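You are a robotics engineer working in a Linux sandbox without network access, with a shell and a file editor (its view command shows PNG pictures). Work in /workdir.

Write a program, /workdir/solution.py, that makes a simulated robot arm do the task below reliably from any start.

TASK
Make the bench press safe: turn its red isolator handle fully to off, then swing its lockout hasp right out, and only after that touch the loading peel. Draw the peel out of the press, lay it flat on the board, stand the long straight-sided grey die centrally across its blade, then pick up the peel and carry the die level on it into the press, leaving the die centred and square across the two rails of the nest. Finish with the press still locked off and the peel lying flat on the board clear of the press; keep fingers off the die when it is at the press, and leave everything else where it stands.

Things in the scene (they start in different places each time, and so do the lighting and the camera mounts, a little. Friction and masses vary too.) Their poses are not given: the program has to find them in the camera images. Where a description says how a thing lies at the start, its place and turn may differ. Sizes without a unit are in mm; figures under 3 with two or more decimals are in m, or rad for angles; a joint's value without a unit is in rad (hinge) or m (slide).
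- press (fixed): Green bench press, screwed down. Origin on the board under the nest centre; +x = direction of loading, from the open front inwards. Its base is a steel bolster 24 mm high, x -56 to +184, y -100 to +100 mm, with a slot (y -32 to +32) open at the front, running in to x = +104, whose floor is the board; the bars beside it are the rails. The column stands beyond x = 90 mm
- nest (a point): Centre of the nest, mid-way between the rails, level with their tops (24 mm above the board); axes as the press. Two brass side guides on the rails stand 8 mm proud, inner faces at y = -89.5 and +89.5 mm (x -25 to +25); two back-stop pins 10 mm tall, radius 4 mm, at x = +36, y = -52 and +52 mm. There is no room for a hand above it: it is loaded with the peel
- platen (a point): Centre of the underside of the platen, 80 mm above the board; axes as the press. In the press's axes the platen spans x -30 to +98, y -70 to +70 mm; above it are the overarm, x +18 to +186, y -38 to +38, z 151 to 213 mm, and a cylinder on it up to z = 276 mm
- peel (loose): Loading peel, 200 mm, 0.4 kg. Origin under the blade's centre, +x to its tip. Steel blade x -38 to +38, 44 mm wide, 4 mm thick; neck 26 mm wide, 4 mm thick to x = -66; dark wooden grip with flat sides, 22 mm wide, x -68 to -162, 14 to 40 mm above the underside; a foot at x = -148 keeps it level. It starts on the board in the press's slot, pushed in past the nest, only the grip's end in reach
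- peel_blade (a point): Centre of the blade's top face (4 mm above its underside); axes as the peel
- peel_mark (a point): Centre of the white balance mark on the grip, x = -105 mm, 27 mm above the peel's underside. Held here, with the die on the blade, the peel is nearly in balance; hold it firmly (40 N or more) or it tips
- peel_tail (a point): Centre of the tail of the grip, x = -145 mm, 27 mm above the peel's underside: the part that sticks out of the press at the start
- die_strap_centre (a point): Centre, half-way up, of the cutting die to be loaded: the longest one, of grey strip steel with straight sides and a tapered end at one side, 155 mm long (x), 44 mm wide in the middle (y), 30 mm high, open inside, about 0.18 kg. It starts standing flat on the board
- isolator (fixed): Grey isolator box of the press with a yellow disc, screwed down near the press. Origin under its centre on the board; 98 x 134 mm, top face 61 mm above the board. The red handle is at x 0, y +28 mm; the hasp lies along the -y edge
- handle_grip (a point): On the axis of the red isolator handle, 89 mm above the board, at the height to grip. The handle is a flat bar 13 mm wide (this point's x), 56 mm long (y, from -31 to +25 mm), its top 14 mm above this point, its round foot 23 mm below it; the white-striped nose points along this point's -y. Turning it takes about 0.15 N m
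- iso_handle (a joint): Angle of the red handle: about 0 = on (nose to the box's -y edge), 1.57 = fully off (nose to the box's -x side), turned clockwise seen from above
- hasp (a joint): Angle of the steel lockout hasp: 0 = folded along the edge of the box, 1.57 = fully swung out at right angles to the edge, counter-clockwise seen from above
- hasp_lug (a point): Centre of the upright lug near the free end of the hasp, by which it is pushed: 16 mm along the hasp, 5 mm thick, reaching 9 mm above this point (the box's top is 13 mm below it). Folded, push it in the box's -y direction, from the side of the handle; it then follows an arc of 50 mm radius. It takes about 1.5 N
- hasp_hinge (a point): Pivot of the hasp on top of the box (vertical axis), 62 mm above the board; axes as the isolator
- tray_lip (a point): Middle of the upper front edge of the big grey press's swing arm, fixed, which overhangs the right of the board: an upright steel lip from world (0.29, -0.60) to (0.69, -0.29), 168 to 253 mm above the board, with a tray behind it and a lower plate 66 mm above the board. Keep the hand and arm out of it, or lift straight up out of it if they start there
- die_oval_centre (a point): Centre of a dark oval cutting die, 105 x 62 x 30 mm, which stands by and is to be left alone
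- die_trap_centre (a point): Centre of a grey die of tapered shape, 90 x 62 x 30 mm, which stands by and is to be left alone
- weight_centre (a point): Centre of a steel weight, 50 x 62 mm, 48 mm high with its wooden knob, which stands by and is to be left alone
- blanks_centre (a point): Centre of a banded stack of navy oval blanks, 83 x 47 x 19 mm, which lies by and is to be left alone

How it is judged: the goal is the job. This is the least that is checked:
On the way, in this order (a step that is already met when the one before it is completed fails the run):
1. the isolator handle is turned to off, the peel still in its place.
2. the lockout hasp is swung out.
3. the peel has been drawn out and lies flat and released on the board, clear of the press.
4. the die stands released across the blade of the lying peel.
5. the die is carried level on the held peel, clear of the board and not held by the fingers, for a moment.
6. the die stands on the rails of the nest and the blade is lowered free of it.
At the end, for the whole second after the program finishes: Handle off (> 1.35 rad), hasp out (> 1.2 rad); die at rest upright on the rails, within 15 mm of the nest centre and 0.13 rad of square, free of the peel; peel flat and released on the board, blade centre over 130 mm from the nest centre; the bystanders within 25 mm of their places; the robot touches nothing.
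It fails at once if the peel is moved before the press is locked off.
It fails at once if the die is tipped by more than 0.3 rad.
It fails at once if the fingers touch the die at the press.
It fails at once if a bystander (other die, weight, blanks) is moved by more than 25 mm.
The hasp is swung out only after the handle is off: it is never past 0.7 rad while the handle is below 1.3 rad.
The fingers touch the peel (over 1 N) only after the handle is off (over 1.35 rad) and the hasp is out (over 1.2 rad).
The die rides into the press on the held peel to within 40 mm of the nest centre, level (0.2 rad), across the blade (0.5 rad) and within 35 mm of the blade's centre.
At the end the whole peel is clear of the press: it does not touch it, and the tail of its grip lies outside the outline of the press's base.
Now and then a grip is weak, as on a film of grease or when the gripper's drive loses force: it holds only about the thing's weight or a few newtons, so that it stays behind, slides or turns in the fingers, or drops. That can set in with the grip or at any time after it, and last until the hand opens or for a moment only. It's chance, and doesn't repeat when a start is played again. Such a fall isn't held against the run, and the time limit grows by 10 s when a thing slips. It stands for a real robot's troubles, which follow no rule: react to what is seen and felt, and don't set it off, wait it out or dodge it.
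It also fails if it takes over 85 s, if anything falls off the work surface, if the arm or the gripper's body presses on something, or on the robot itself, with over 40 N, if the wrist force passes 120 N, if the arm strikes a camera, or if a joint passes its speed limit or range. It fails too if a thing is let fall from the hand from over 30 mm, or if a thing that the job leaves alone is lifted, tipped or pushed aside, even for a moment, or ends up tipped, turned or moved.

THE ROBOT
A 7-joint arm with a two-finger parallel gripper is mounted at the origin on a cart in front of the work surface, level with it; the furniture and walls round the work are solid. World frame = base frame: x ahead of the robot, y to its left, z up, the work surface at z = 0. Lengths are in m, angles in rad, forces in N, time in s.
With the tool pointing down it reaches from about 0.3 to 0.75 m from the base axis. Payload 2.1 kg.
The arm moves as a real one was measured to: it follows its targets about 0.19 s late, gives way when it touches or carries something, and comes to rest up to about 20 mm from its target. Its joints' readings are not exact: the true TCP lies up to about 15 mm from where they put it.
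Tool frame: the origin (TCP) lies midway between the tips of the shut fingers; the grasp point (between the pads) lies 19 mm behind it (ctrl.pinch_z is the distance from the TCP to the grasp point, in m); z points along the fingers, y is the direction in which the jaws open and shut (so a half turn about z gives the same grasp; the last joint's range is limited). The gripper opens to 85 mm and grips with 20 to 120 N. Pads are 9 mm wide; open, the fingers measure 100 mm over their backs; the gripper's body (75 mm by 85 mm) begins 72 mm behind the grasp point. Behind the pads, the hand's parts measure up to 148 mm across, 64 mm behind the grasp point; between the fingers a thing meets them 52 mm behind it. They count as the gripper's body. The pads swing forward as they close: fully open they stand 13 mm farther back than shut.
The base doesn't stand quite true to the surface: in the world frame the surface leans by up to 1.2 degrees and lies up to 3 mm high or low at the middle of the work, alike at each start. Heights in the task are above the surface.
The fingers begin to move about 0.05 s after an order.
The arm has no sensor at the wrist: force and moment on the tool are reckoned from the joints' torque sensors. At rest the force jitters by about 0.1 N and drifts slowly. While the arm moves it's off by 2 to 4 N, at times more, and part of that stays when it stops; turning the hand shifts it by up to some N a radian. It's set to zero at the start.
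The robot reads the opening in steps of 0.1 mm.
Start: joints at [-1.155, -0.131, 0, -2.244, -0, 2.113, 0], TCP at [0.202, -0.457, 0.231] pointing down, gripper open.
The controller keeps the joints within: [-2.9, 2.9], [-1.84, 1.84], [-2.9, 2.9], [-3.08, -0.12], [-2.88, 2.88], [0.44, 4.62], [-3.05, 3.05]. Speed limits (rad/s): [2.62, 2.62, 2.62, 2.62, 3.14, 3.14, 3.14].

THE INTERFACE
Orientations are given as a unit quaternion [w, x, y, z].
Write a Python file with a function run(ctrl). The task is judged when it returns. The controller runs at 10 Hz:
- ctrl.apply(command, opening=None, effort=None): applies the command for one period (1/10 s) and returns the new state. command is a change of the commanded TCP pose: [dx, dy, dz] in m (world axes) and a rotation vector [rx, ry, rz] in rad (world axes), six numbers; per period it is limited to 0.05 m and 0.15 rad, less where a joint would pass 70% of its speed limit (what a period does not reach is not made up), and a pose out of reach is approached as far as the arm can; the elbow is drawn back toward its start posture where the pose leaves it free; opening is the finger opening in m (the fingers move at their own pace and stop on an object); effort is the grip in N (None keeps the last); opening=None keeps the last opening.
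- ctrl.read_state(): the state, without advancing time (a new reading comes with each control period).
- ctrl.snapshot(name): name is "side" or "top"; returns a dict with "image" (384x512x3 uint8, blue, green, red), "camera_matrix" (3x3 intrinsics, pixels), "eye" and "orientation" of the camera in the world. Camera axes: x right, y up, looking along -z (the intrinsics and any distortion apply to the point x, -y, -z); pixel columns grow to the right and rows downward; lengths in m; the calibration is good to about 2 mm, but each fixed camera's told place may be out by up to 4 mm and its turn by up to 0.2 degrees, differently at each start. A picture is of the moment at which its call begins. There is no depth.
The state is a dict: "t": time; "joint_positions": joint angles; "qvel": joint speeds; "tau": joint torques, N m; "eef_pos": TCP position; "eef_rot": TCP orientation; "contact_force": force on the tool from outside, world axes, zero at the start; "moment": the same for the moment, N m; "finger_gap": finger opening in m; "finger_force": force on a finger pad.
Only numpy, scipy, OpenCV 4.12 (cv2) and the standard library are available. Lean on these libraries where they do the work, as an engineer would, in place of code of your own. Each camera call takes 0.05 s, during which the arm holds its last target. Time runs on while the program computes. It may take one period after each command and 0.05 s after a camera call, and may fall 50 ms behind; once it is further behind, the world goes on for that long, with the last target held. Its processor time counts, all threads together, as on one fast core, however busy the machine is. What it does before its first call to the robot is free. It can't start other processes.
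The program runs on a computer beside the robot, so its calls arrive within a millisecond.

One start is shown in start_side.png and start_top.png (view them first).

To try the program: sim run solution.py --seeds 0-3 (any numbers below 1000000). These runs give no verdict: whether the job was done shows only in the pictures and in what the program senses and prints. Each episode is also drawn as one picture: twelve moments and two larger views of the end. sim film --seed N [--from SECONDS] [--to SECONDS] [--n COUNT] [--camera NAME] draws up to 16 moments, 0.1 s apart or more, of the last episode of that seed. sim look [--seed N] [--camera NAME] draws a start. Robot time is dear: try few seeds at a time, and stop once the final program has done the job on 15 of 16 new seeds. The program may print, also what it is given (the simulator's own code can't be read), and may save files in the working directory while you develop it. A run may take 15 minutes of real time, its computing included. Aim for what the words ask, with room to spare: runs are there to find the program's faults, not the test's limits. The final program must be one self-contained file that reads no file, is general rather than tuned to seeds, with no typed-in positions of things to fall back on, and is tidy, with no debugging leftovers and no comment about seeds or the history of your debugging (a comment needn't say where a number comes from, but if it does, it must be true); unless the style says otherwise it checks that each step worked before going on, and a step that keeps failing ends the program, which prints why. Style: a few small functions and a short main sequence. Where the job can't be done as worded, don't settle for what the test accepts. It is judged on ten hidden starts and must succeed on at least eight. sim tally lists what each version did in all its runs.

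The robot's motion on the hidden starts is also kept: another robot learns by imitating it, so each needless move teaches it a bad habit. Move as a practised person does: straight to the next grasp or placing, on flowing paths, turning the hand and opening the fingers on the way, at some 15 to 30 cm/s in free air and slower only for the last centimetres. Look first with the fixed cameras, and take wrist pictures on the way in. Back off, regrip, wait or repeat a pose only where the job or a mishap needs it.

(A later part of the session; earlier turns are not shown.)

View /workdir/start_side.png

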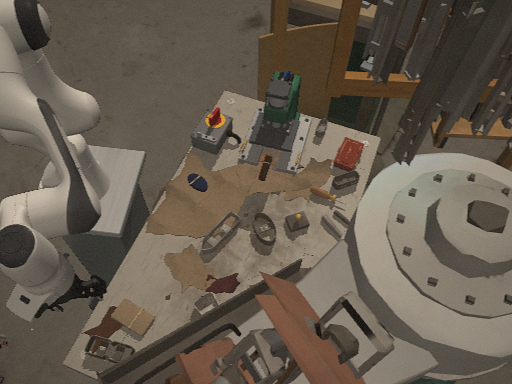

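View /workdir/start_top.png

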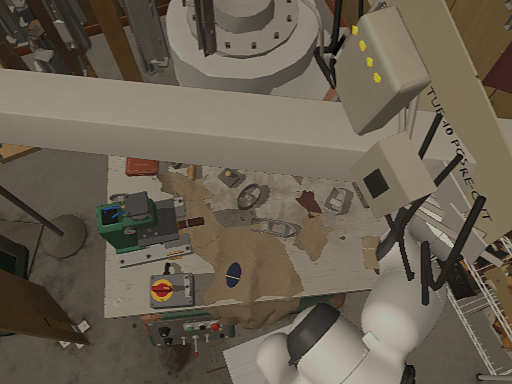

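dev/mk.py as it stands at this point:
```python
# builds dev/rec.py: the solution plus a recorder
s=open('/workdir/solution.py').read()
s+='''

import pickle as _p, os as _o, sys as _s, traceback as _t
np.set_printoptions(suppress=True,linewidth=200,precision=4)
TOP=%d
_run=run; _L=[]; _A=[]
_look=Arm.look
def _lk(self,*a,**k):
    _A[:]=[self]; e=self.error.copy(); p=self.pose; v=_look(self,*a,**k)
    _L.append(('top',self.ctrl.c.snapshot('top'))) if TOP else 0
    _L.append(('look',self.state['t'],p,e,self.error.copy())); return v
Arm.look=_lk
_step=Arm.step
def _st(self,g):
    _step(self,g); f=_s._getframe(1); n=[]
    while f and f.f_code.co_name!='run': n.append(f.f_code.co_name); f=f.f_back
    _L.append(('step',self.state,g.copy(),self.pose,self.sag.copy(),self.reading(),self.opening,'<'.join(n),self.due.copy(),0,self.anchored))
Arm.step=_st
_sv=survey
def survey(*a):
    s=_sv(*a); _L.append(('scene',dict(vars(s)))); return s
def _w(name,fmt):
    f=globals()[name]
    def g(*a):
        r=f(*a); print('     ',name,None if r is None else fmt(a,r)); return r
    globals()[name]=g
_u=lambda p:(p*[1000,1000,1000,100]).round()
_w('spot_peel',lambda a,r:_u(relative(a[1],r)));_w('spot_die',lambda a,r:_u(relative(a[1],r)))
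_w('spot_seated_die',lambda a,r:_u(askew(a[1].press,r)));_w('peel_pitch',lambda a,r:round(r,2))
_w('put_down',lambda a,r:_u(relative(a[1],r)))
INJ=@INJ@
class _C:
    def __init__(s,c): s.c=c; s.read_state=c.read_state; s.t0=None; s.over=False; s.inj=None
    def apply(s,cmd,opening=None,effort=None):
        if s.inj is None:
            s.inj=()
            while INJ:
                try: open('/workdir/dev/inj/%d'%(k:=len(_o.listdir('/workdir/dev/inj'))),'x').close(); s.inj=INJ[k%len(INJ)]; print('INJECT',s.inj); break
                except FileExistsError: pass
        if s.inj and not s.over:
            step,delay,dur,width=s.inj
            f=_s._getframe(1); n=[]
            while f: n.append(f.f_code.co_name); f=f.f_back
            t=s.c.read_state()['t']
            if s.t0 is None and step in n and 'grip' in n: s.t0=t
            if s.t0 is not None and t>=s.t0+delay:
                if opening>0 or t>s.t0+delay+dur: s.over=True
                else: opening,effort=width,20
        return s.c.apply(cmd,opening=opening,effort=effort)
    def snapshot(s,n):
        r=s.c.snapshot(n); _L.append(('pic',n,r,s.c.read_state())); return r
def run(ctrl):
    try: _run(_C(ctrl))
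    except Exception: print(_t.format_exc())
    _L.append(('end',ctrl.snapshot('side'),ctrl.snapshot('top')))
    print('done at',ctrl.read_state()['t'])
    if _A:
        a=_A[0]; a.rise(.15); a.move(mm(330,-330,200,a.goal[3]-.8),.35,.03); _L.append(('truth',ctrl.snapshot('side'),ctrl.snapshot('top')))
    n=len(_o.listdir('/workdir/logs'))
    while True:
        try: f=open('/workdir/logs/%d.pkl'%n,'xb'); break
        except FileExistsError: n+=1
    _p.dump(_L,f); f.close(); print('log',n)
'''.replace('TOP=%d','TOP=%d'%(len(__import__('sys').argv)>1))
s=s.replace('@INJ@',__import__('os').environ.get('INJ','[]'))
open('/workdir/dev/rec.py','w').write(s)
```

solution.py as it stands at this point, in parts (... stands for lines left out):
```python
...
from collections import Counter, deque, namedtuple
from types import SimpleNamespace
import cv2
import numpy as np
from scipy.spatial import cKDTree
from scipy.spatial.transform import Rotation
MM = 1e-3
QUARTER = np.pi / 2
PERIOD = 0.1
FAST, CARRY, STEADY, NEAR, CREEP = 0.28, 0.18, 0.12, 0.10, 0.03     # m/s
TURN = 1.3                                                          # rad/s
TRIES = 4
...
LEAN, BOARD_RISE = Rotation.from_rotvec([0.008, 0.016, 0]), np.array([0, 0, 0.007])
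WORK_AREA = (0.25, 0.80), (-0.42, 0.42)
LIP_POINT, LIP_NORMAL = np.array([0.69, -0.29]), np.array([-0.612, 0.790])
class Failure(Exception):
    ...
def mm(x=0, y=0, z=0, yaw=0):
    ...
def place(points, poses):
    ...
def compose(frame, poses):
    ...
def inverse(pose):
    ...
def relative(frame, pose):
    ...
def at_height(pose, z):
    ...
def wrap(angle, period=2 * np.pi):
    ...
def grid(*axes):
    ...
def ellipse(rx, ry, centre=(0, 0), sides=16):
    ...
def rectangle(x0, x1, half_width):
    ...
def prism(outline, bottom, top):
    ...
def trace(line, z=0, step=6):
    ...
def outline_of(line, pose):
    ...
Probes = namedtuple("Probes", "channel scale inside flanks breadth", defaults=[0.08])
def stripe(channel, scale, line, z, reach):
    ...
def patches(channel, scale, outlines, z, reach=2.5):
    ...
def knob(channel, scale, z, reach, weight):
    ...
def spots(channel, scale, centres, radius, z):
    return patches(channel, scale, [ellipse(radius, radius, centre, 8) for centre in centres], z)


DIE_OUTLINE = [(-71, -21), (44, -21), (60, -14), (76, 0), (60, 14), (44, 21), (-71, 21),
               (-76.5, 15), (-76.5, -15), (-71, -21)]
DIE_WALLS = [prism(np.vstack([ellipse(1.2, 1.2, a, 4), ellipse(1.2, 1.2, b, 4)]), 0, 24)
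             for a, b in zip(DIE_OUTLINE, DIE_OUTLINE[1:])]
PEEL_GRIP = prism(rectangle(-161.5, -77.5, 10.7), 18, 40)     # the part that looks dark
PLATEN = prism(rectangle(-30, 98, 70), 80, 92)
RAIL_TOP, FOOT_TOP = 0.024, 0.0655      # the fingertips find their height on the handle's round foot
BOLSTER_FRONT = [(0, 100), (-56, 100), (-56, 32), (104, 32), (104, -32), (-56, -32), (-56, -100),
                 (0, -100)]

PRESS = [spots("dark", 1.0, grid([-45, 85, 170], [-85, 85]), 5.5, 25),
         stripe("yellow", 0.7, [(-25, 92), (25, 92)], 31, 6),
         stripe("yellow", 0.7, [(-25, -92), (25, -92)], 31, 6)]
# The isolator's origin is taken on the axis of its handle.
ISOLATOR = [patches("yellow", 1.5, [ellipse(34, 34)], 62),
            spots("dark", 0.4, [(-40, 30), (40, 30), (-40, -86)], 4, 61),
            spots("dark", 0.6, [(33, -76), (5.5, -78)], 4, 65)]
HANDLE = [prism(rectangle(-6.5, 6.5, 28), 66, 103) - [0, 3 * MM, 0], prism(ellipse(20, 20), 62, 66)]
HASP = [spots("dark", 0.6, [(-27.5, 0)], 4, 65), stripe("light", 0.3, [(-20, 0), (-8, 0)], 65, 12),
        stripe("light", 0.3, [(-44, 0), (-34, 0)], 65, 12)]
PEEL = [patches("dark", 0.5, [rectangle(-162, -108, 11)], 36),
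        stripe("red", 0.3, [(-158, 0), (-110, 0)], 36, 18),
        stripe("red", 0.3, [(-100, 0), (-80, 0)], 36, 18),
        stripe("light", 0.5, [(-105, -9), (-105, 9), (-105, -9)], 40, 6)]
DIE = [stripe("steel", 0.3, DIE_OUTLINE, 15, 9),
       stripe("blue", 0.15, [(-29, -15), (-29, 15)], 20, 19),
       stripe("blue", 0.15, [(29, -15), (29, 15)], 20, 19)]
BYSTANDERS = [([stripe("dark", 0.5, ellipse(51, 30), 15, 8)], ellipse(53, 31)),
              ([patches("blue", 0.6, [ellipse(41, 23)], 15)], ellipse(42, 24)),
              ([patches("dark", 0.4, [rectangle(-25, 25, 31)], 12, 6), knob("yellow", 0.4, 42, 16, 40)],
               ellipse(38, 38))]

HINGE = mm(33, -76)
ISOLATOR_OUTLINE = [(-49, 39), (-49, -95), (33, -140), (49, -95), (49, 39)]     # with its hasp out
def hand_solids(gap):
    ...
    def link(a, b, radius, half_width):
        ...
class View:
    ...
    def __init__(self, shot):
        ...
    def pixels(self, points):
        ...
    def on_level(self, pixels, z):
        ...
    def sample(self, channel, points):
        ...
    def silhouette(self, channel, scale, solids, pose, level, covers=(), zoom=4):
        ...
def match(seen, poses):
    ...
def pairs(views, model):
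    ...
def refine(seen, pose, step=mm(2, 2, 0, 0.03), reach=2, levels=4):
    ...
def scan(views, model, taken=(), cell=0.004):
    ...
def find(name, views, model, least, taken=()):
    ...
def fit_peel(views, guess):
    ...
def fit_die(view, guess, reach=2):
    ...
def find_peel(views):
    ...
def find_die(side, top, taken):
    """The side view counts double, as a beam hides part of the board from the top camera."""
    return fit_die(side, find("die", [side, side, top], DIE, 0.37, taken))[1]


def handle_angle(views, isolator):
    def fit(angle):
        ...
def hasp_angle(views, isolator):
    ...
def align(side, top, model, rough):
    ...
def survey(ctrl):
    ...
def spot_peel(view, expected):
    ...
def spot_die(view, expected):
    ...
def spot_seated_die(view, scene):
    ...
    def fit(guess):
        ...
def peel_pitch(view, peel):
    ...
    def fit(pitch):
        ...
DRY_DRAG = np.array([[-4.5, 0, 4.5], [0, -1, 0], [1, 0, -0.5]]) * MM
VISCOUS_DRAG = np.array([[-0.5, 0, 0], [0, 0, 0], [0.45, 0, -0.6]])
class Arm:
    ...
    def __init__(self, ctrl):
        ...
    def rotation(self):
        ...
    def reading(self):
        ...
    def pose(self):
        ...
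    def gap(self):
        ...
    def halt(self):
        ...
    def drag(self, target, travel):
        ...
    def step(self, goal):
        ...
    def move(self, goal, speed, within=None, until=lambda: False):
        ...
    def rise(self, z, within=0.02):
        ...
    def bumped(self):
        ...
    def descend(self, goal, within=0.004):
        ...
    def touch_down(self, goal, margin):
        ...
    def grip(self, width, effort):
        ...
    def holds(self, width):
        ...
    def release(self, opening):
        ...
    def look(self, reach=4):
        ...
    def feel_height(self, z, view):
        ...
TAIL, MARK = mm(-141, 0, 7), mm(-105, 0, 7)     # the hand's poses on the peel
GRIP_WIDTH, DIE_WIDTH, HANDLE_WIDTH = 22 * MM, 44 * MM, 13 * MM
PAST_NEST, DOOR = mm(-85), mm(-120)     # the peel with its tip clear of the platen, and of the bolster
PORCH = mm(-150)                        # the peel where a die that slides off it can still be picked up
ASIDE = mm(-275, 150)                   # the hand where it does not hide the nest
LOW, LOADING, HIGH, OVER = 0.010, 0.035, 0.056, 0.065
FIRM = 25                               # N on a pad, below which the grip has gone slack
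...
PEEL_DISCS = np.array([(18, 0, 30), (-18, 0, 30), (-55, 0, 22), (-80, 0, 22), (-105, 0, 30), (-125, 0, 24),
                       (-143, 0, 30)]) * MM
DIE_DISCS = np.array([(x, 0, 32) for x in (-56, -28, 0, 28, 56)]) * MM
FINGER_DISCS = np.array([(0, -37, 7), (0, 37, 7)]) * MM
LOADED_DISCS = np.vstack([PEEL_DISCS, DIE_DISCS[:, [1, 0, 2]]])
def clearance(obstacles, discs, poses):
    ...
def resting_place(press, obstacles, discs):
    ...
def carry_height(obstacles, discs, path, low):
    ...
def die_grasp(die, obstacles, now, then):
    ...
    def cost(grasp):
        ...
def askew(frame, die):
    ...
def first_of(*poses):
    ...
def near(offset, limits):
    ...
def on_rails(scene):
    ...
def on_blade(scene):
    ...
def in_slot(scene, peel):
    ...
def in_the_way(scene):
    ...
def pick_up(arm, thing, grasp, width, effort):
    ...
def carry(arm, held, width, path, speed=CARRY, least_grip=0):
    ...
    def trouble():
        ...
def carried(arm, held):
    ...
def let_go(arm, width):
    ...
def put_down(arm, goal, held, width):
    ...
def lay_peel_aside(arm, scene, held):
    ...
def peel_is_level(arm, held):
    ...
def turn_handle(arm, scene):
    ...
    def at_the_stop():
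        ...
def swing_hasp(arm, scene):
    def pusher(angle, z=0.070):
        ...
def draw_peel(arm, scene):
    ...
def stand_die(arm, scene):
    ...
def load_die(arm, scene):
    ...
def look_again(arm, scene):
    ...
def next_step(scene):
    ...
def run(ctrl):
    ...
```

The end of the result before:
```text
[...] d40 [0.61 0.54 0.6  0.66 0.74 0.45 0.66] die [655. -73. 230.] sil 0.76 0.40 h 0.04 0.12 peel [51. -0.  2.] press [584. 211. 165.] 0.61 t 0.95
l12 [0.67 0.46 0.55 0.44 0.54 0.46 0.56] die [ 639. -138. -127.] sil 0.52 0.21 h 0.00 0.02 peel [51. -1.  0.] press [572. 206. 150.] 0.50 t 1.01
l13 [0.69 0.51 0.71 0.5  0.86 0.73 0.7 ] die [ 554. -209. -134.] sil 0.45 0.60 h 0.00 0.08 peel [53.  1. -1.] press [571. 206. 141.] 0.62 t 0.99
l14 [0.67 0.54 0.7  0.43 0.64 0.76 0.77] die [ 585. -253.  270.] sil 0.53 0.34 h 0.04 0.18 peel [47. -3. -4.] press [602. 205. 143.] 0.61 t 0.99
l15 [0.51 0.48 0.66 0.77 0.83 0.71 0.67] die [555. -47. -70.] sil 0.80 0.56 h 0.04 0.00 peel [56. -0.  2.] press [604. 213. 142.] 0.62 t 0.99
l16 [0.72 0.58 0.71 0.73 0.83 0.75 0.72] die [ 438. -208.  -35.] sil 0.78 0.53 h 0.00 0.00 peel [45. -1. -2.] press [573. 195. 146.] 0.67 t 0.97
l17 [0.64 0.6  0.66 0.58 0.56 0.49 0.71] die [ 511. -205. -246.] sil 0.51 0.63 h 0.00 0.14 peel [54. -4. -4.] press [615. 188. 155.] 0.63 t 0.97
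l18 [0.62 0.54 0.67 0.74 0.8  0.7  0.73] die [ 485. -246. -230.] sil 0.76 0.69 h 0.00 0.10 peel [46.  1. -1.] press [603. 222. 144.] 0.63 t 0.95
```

```bash
cd /workdir && sed -i 's/DIE, 0.37, taken/DIE, 0.35, taken/; s/stripe("dark", 0.5, ellipse(51, 30), 15, 8)/stripe("steel", 0.5, ellipse(51, 30), 15, 9)/' solution.py && OMP_NUM_THREADS=1 python3 dev/t11.py | cut -c1-42 | tail -28 | paste - - 
```

View /tmp/s2.png

```text
d20 [0.6  0.56 0.69 0.83 0.91 0.74 0.68] d	d21 [0.61 0.55 0.66 0.61 0.54 0.63 0.64] d
d22 [0.62 0.52 0.7  0.6  0.78 0.64 0.68] d	d23 [0.67 0.57 0.66 0.81 0.87 0.68 0.73] d
d24 [0.68 0.52 0.58 0.79 0.81 0.47 0.64] d	d25 [0.68 0.57 0.68 0.45 0.65 0.72 0.56] d
d26 [0.63 0.53 0.69 0.62 0.49 0.81 0.67] d	d27 [0.54 0.47 0.59 0.57 0.56 0.56 0.64] d
d28 [0.65 0.55 0.67 0.54 0.53 0.64 0.65] d	d29 [0.65 0.52 0.61 0.62 0.71 0.5  0.65] d
d30 [0.59 0.53 0.66 0.73 0.81 0.75 0.58] d	d31 [0.73 0.54 0.63 0.56 0.5  0.52 0.58] d
d32 [0.6  0.51 0.68 0.53 0.29 0.55 0.63] d	d33 [0.62 0.46 0.57 0.7  0.59 0.49 0.61] d
d34 [0.6  0.51 0.64 0.7  0.71 0.54 0.69] d	d35 [0.63 0.45 0.57 0.66 0.75 0.51 0.63] d
d36 [0.65 0.41 0.53 0.58 0.53 0.55 0.62] d	d37 [0.69 0.51 0.68 0.71 0.76 0.55 0.71] d
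d38 [0.64 0.57 0.7  0.76 0.87 0.74 0.76] d	d39 [0.69 0.54 0.75 0.69 0.61 0.77 0.59] d
d40 [0.61 0.54 0.6  0.66 0.76 0.45 0.66] d	l12 [0.67 0.46 0.55 0.44 0.58 0.46 0.56] d
l13 [0.69 0.51 0.71 0.5  0.88 0.73 0.7 ] d	l14 [0.67 0.54 0.7  0.43 0.67 0.76 0.77] d
l15 [0.51 0.48 0.66 0.77 0.87 0.71 0.67] d	l16 [0.72 0.58 0.71 0.73 0.87 0.75 0.72] d
l17 [0.64 0.6  0.66 0.58 0.6  0.49 0.71] d	l18 [0.62 0.54 0.67 0.74 0.82 0.7  0.73] d
```

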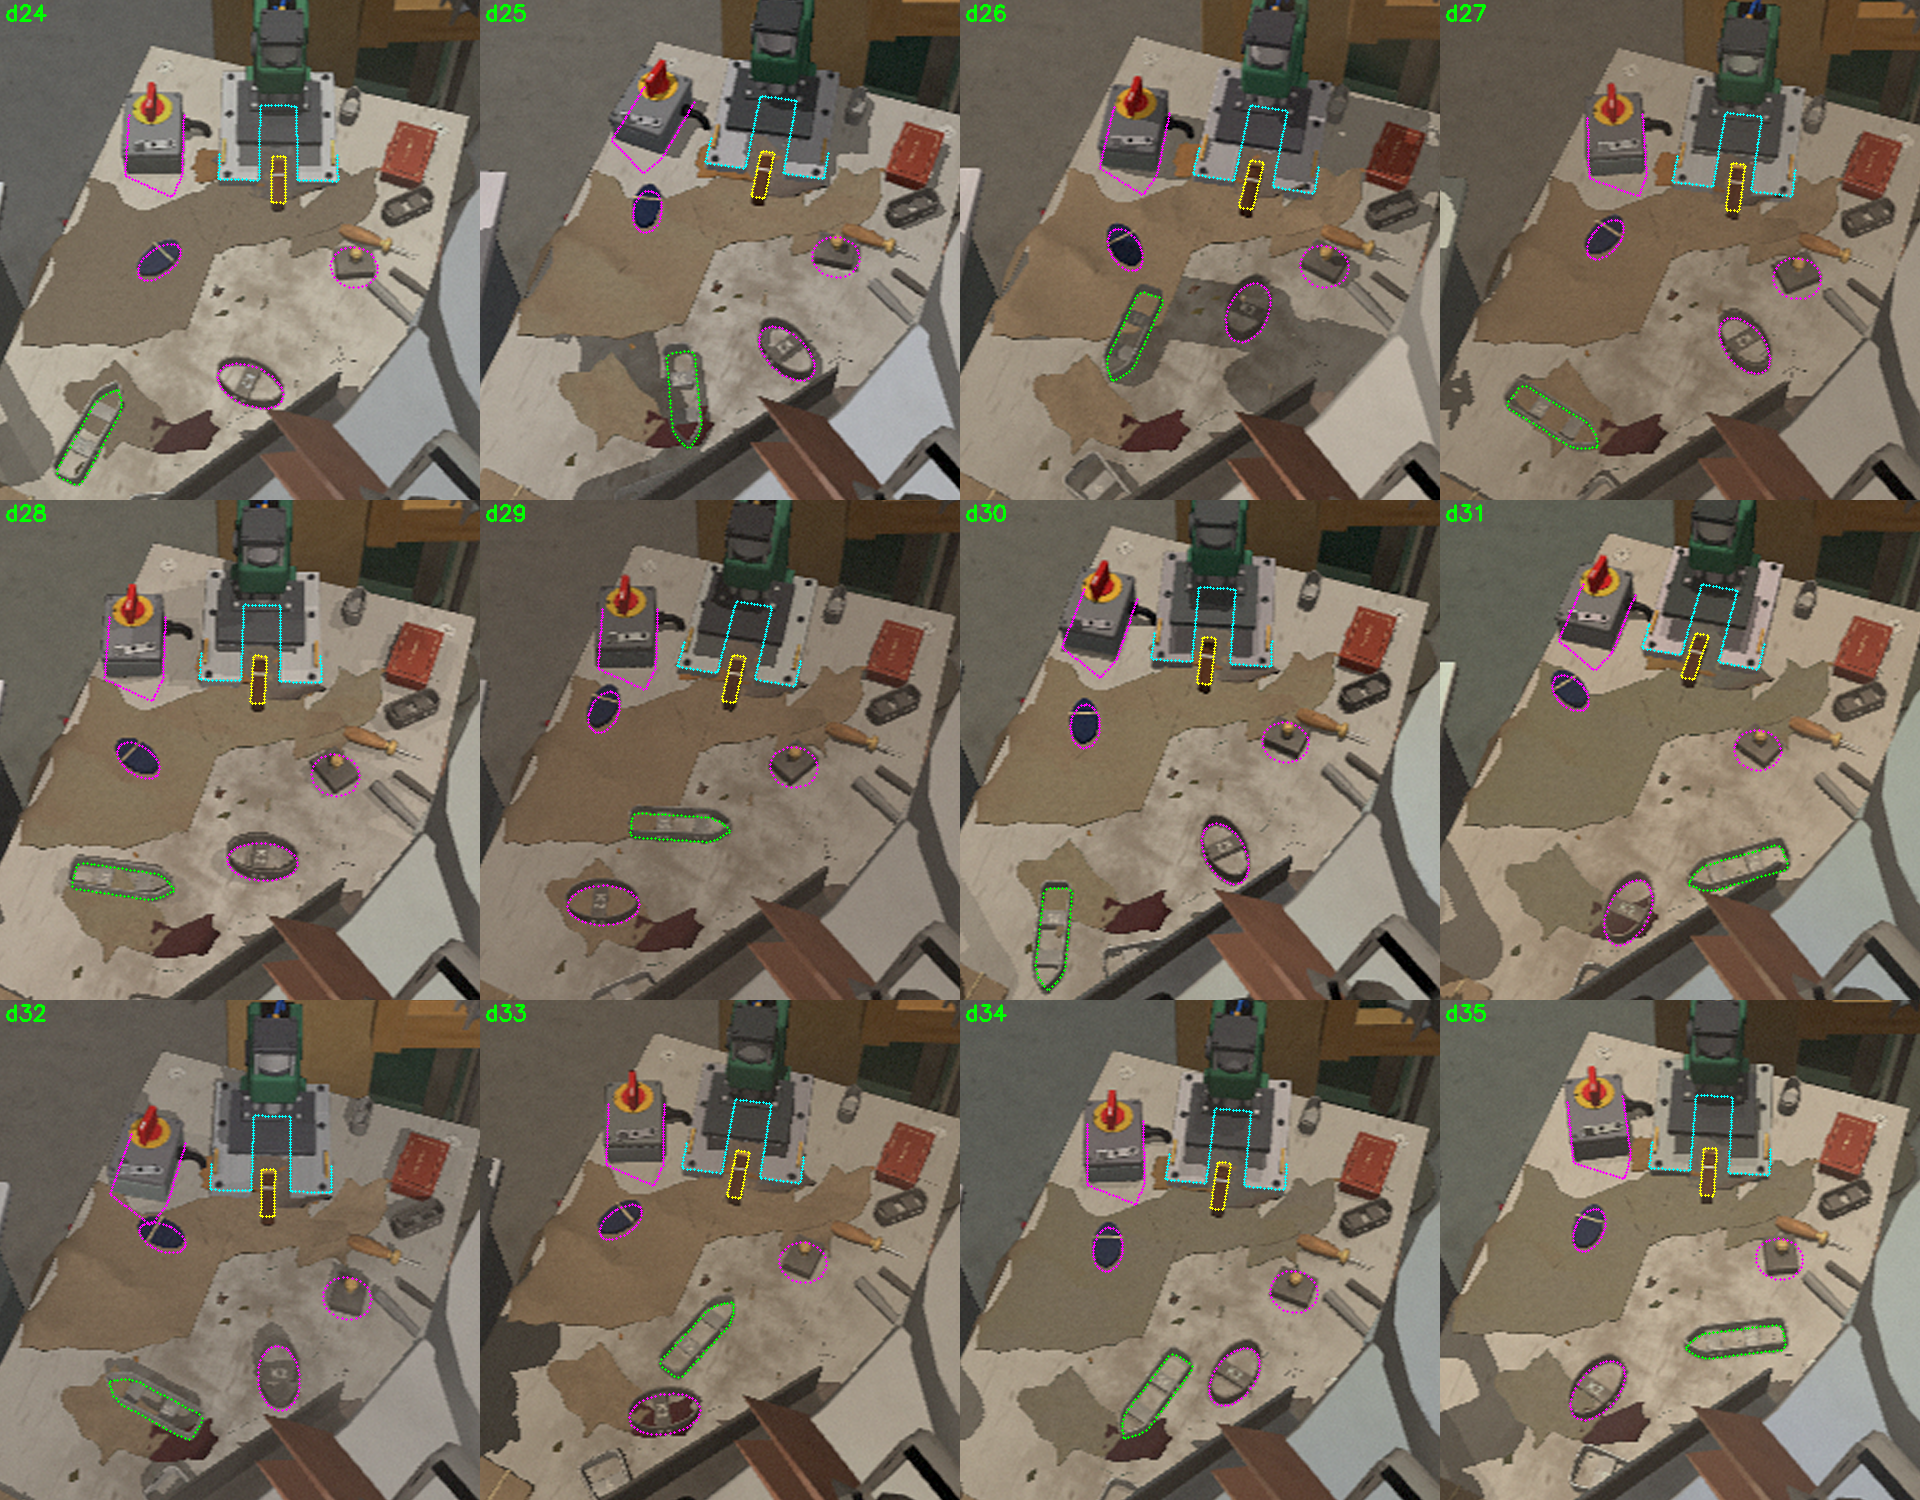

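```bash
cd /workdir && python3 - <<'EOF'
m=open('dev/mk.py').read()
m=m.replace("else: opening,effort=width,20\n","else: return dict(s.c.apply(cmd,opening=width,effort=20),finger_force=effort)\n")
m=m.replace("    try: _run(_C(ctrl))\n    except Exception: print(_t.format_exc())\n","    try: _run(_C(ctrl))\n    except BaseException:\n        print(_t.format_exc()[-300:]); _p.dump(_L,open('/workdir/dev/crash.pkl','wb')); raise\n")
open('dev/mk.py','w').write(m)
EOF
rm -f dev/inj/*; INJ="[('stand_die',1.4,0.5,0.047),('load_die',0.0,99,0.0218),('load_die',2.4,99,0.0218),('load_die',4.2,0.8,0.0225)]" python3 dev/mk.py && sim run dev/rec.py --seeds 204,206,210,211
```

```text
seed 204: ran (59.06 s, 1.46 s of it while the program computed)
  peaks (forces smoothed over 0.04 s; joint_speed as a share of its limit): {'wrist_N': 11.17, 'joint_speed': 0.59}
  printed:
      1.2 s  turn_handle
    INJECT ('load_die', 2.4, 99, 0.0218)
      9.7 s  swing_hasp
     15.0 s  draw_peel
          put_down None
          spot_peel [26.  2.  0. -2.]
     20.1 s  draw_peel
          put_down [2. 0. 0. 0.]
          spot_peel [17.  8.  0.  2.]
     25.2 s  stand_die
          spot_peel [ 1. -2.  0. -1.]
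          spot_die [ 8. -1.  0.  1.]
          put_down [-4. -0.  0. -0.]
          spot_die [-0.  0.  0. -0.]
          spot_peel [0. 2. 0. 2.]
     32.9 s  load_die
          spot_peel [ -1.  -8.   0. -10.]
          peel_pitch -0.0
          spot_peel [ 1. -4.  0. -5.]
          peel_pitch 0.03
          put_down [ 3. -0.  0.  0.]
          spot_peel [4. 4. 0. 0.]
          spot_seated_die [-24.   1.   0.  -6.]
     43.7 s  load_die
          spot_peel [ 2. -0.  0. -2.]
          peel_pitch 0.06
          spot_peel [ 2.  2.  0. -2.]
          peel_pitch -0.0
          put_down [2. 0. 0. 0.]
          spot_peel [ 5.  3.  0. -1.]
          spot_seated_die [3. 2. 0. 2.]
    done: the press is locked off, the die is in the nest and the peel lies clear
    done at 55.9583
    log 22
seed 206: ran (45.03 s, 1.62 s of it while the program computed)
  peaks (forces smoothed over 0.04 s; joint_speed as a share of its limit): {'wrist_N': 14.93, 'joint_speed': 0.62}
  printed:
      1.1 s  turn_handle
    INJECT ('load_die', 0.0, 99, 0.0218)
      9.4 s  swing_hasp
     14.5 s  draw_peel
          put_down [ 0. -2.  0. -0.]
          spot_peel [ 1.  2.  0. -0.]
     21.6 s  stand_die
          spot_peel [ 2.  1.  0. -2.]
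          spot_die [7. 1. 0. 0.]
          put_down [ 2. -1.  0.  0.]
          spot_die [-1.  0.  0.  0.]
          spot_peel [-0.  0.  0.  0.]
     30.0 s  load_die
          spot_peel [ 1. -3.  0. -4.]
          peel_pitch 0.09
          spot_peel [-32.   0.   0.  -2.]
          spot_peel [-12.   0.   0.  -2.]
          put_down None
     38.2 s  look_again
          spot_seated_die None
    stopped: cannot see the die
    done at 42.025
    log 20
seed 210: ran (33.14 s, 1.59 s of it while the program computed)
  peaks (forces smoothed over 0.04 s; joint_speed as a share of its limit): {'wrist_N': 17.98, 'joint_speed': 0.63}
  printed:
      1.1 s  turn_handle
    INJECT ('stand_die', 1.4, 0.5, 0.047)
      9.5 s  swing_hasp
     14.7 s  draw_peel
          put_down [2. 2. 0. 1.]
          spot_peel [ 3.  1.  0. -1.]
     19.8 s  stand_die
          put_down None
          spot_die None
     26.6 s  look_again
          spot_seated_die None
    stopped: cannot see the die
    done at 30.1417
    log 19
seed 211: ran (44.84 s, 1.79 s of it while the program computed)
  peaks (forces smoothed over 0.04 s; joint_speed as a share of its limit): {'wrist_N': 16.68, 'joint_speed': 0.63}
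  printed:
      1.2 s  turn_handle
    INJECT ('load_die', 4.2, 0.8, 0.0225)
      9.4 s  swing_hasp
     14.5 s  draw_peel
          put_down [2. 1. 0. 0.]
          spot_peel [ 4.  2.  0. -2.]
     19.9 s  stand_die
          spot_peel [ 2. -1.  0. -3.]
          spot_die [-8. -2.  0. -2.]
          put_down [-2.  1.  0.  0.]
          spot_die [1. 1. 0. 1.]
          spot_peel [-0. -1.  0. -1.]
     28.0 s  load_die
          spot_peel [ 1.  0.  0. -3.]
          peel_pitch 0.06
          spot_peel [ 0.  0.  0. -2.]
          peel_pitch 0.03
          put_down None
          spot_peel [4. 2. 0. 0.]
          spot_seated_die None
     39.0 s  look_again
          spot_seated_die None
    stopped: cannot see the die
    done at 41.8417
    log 21
seed 204 drawn, picture: /workdir/pics/film_66_204.png
seed 206 drawn, picture: /workdir/pics/film_66_206.png
seed 210 drawn, picture: /workdir/pics/film_66_210.png
seed 211 drawn, picture: /workdir/pics/film_66_211.png
4 run
```

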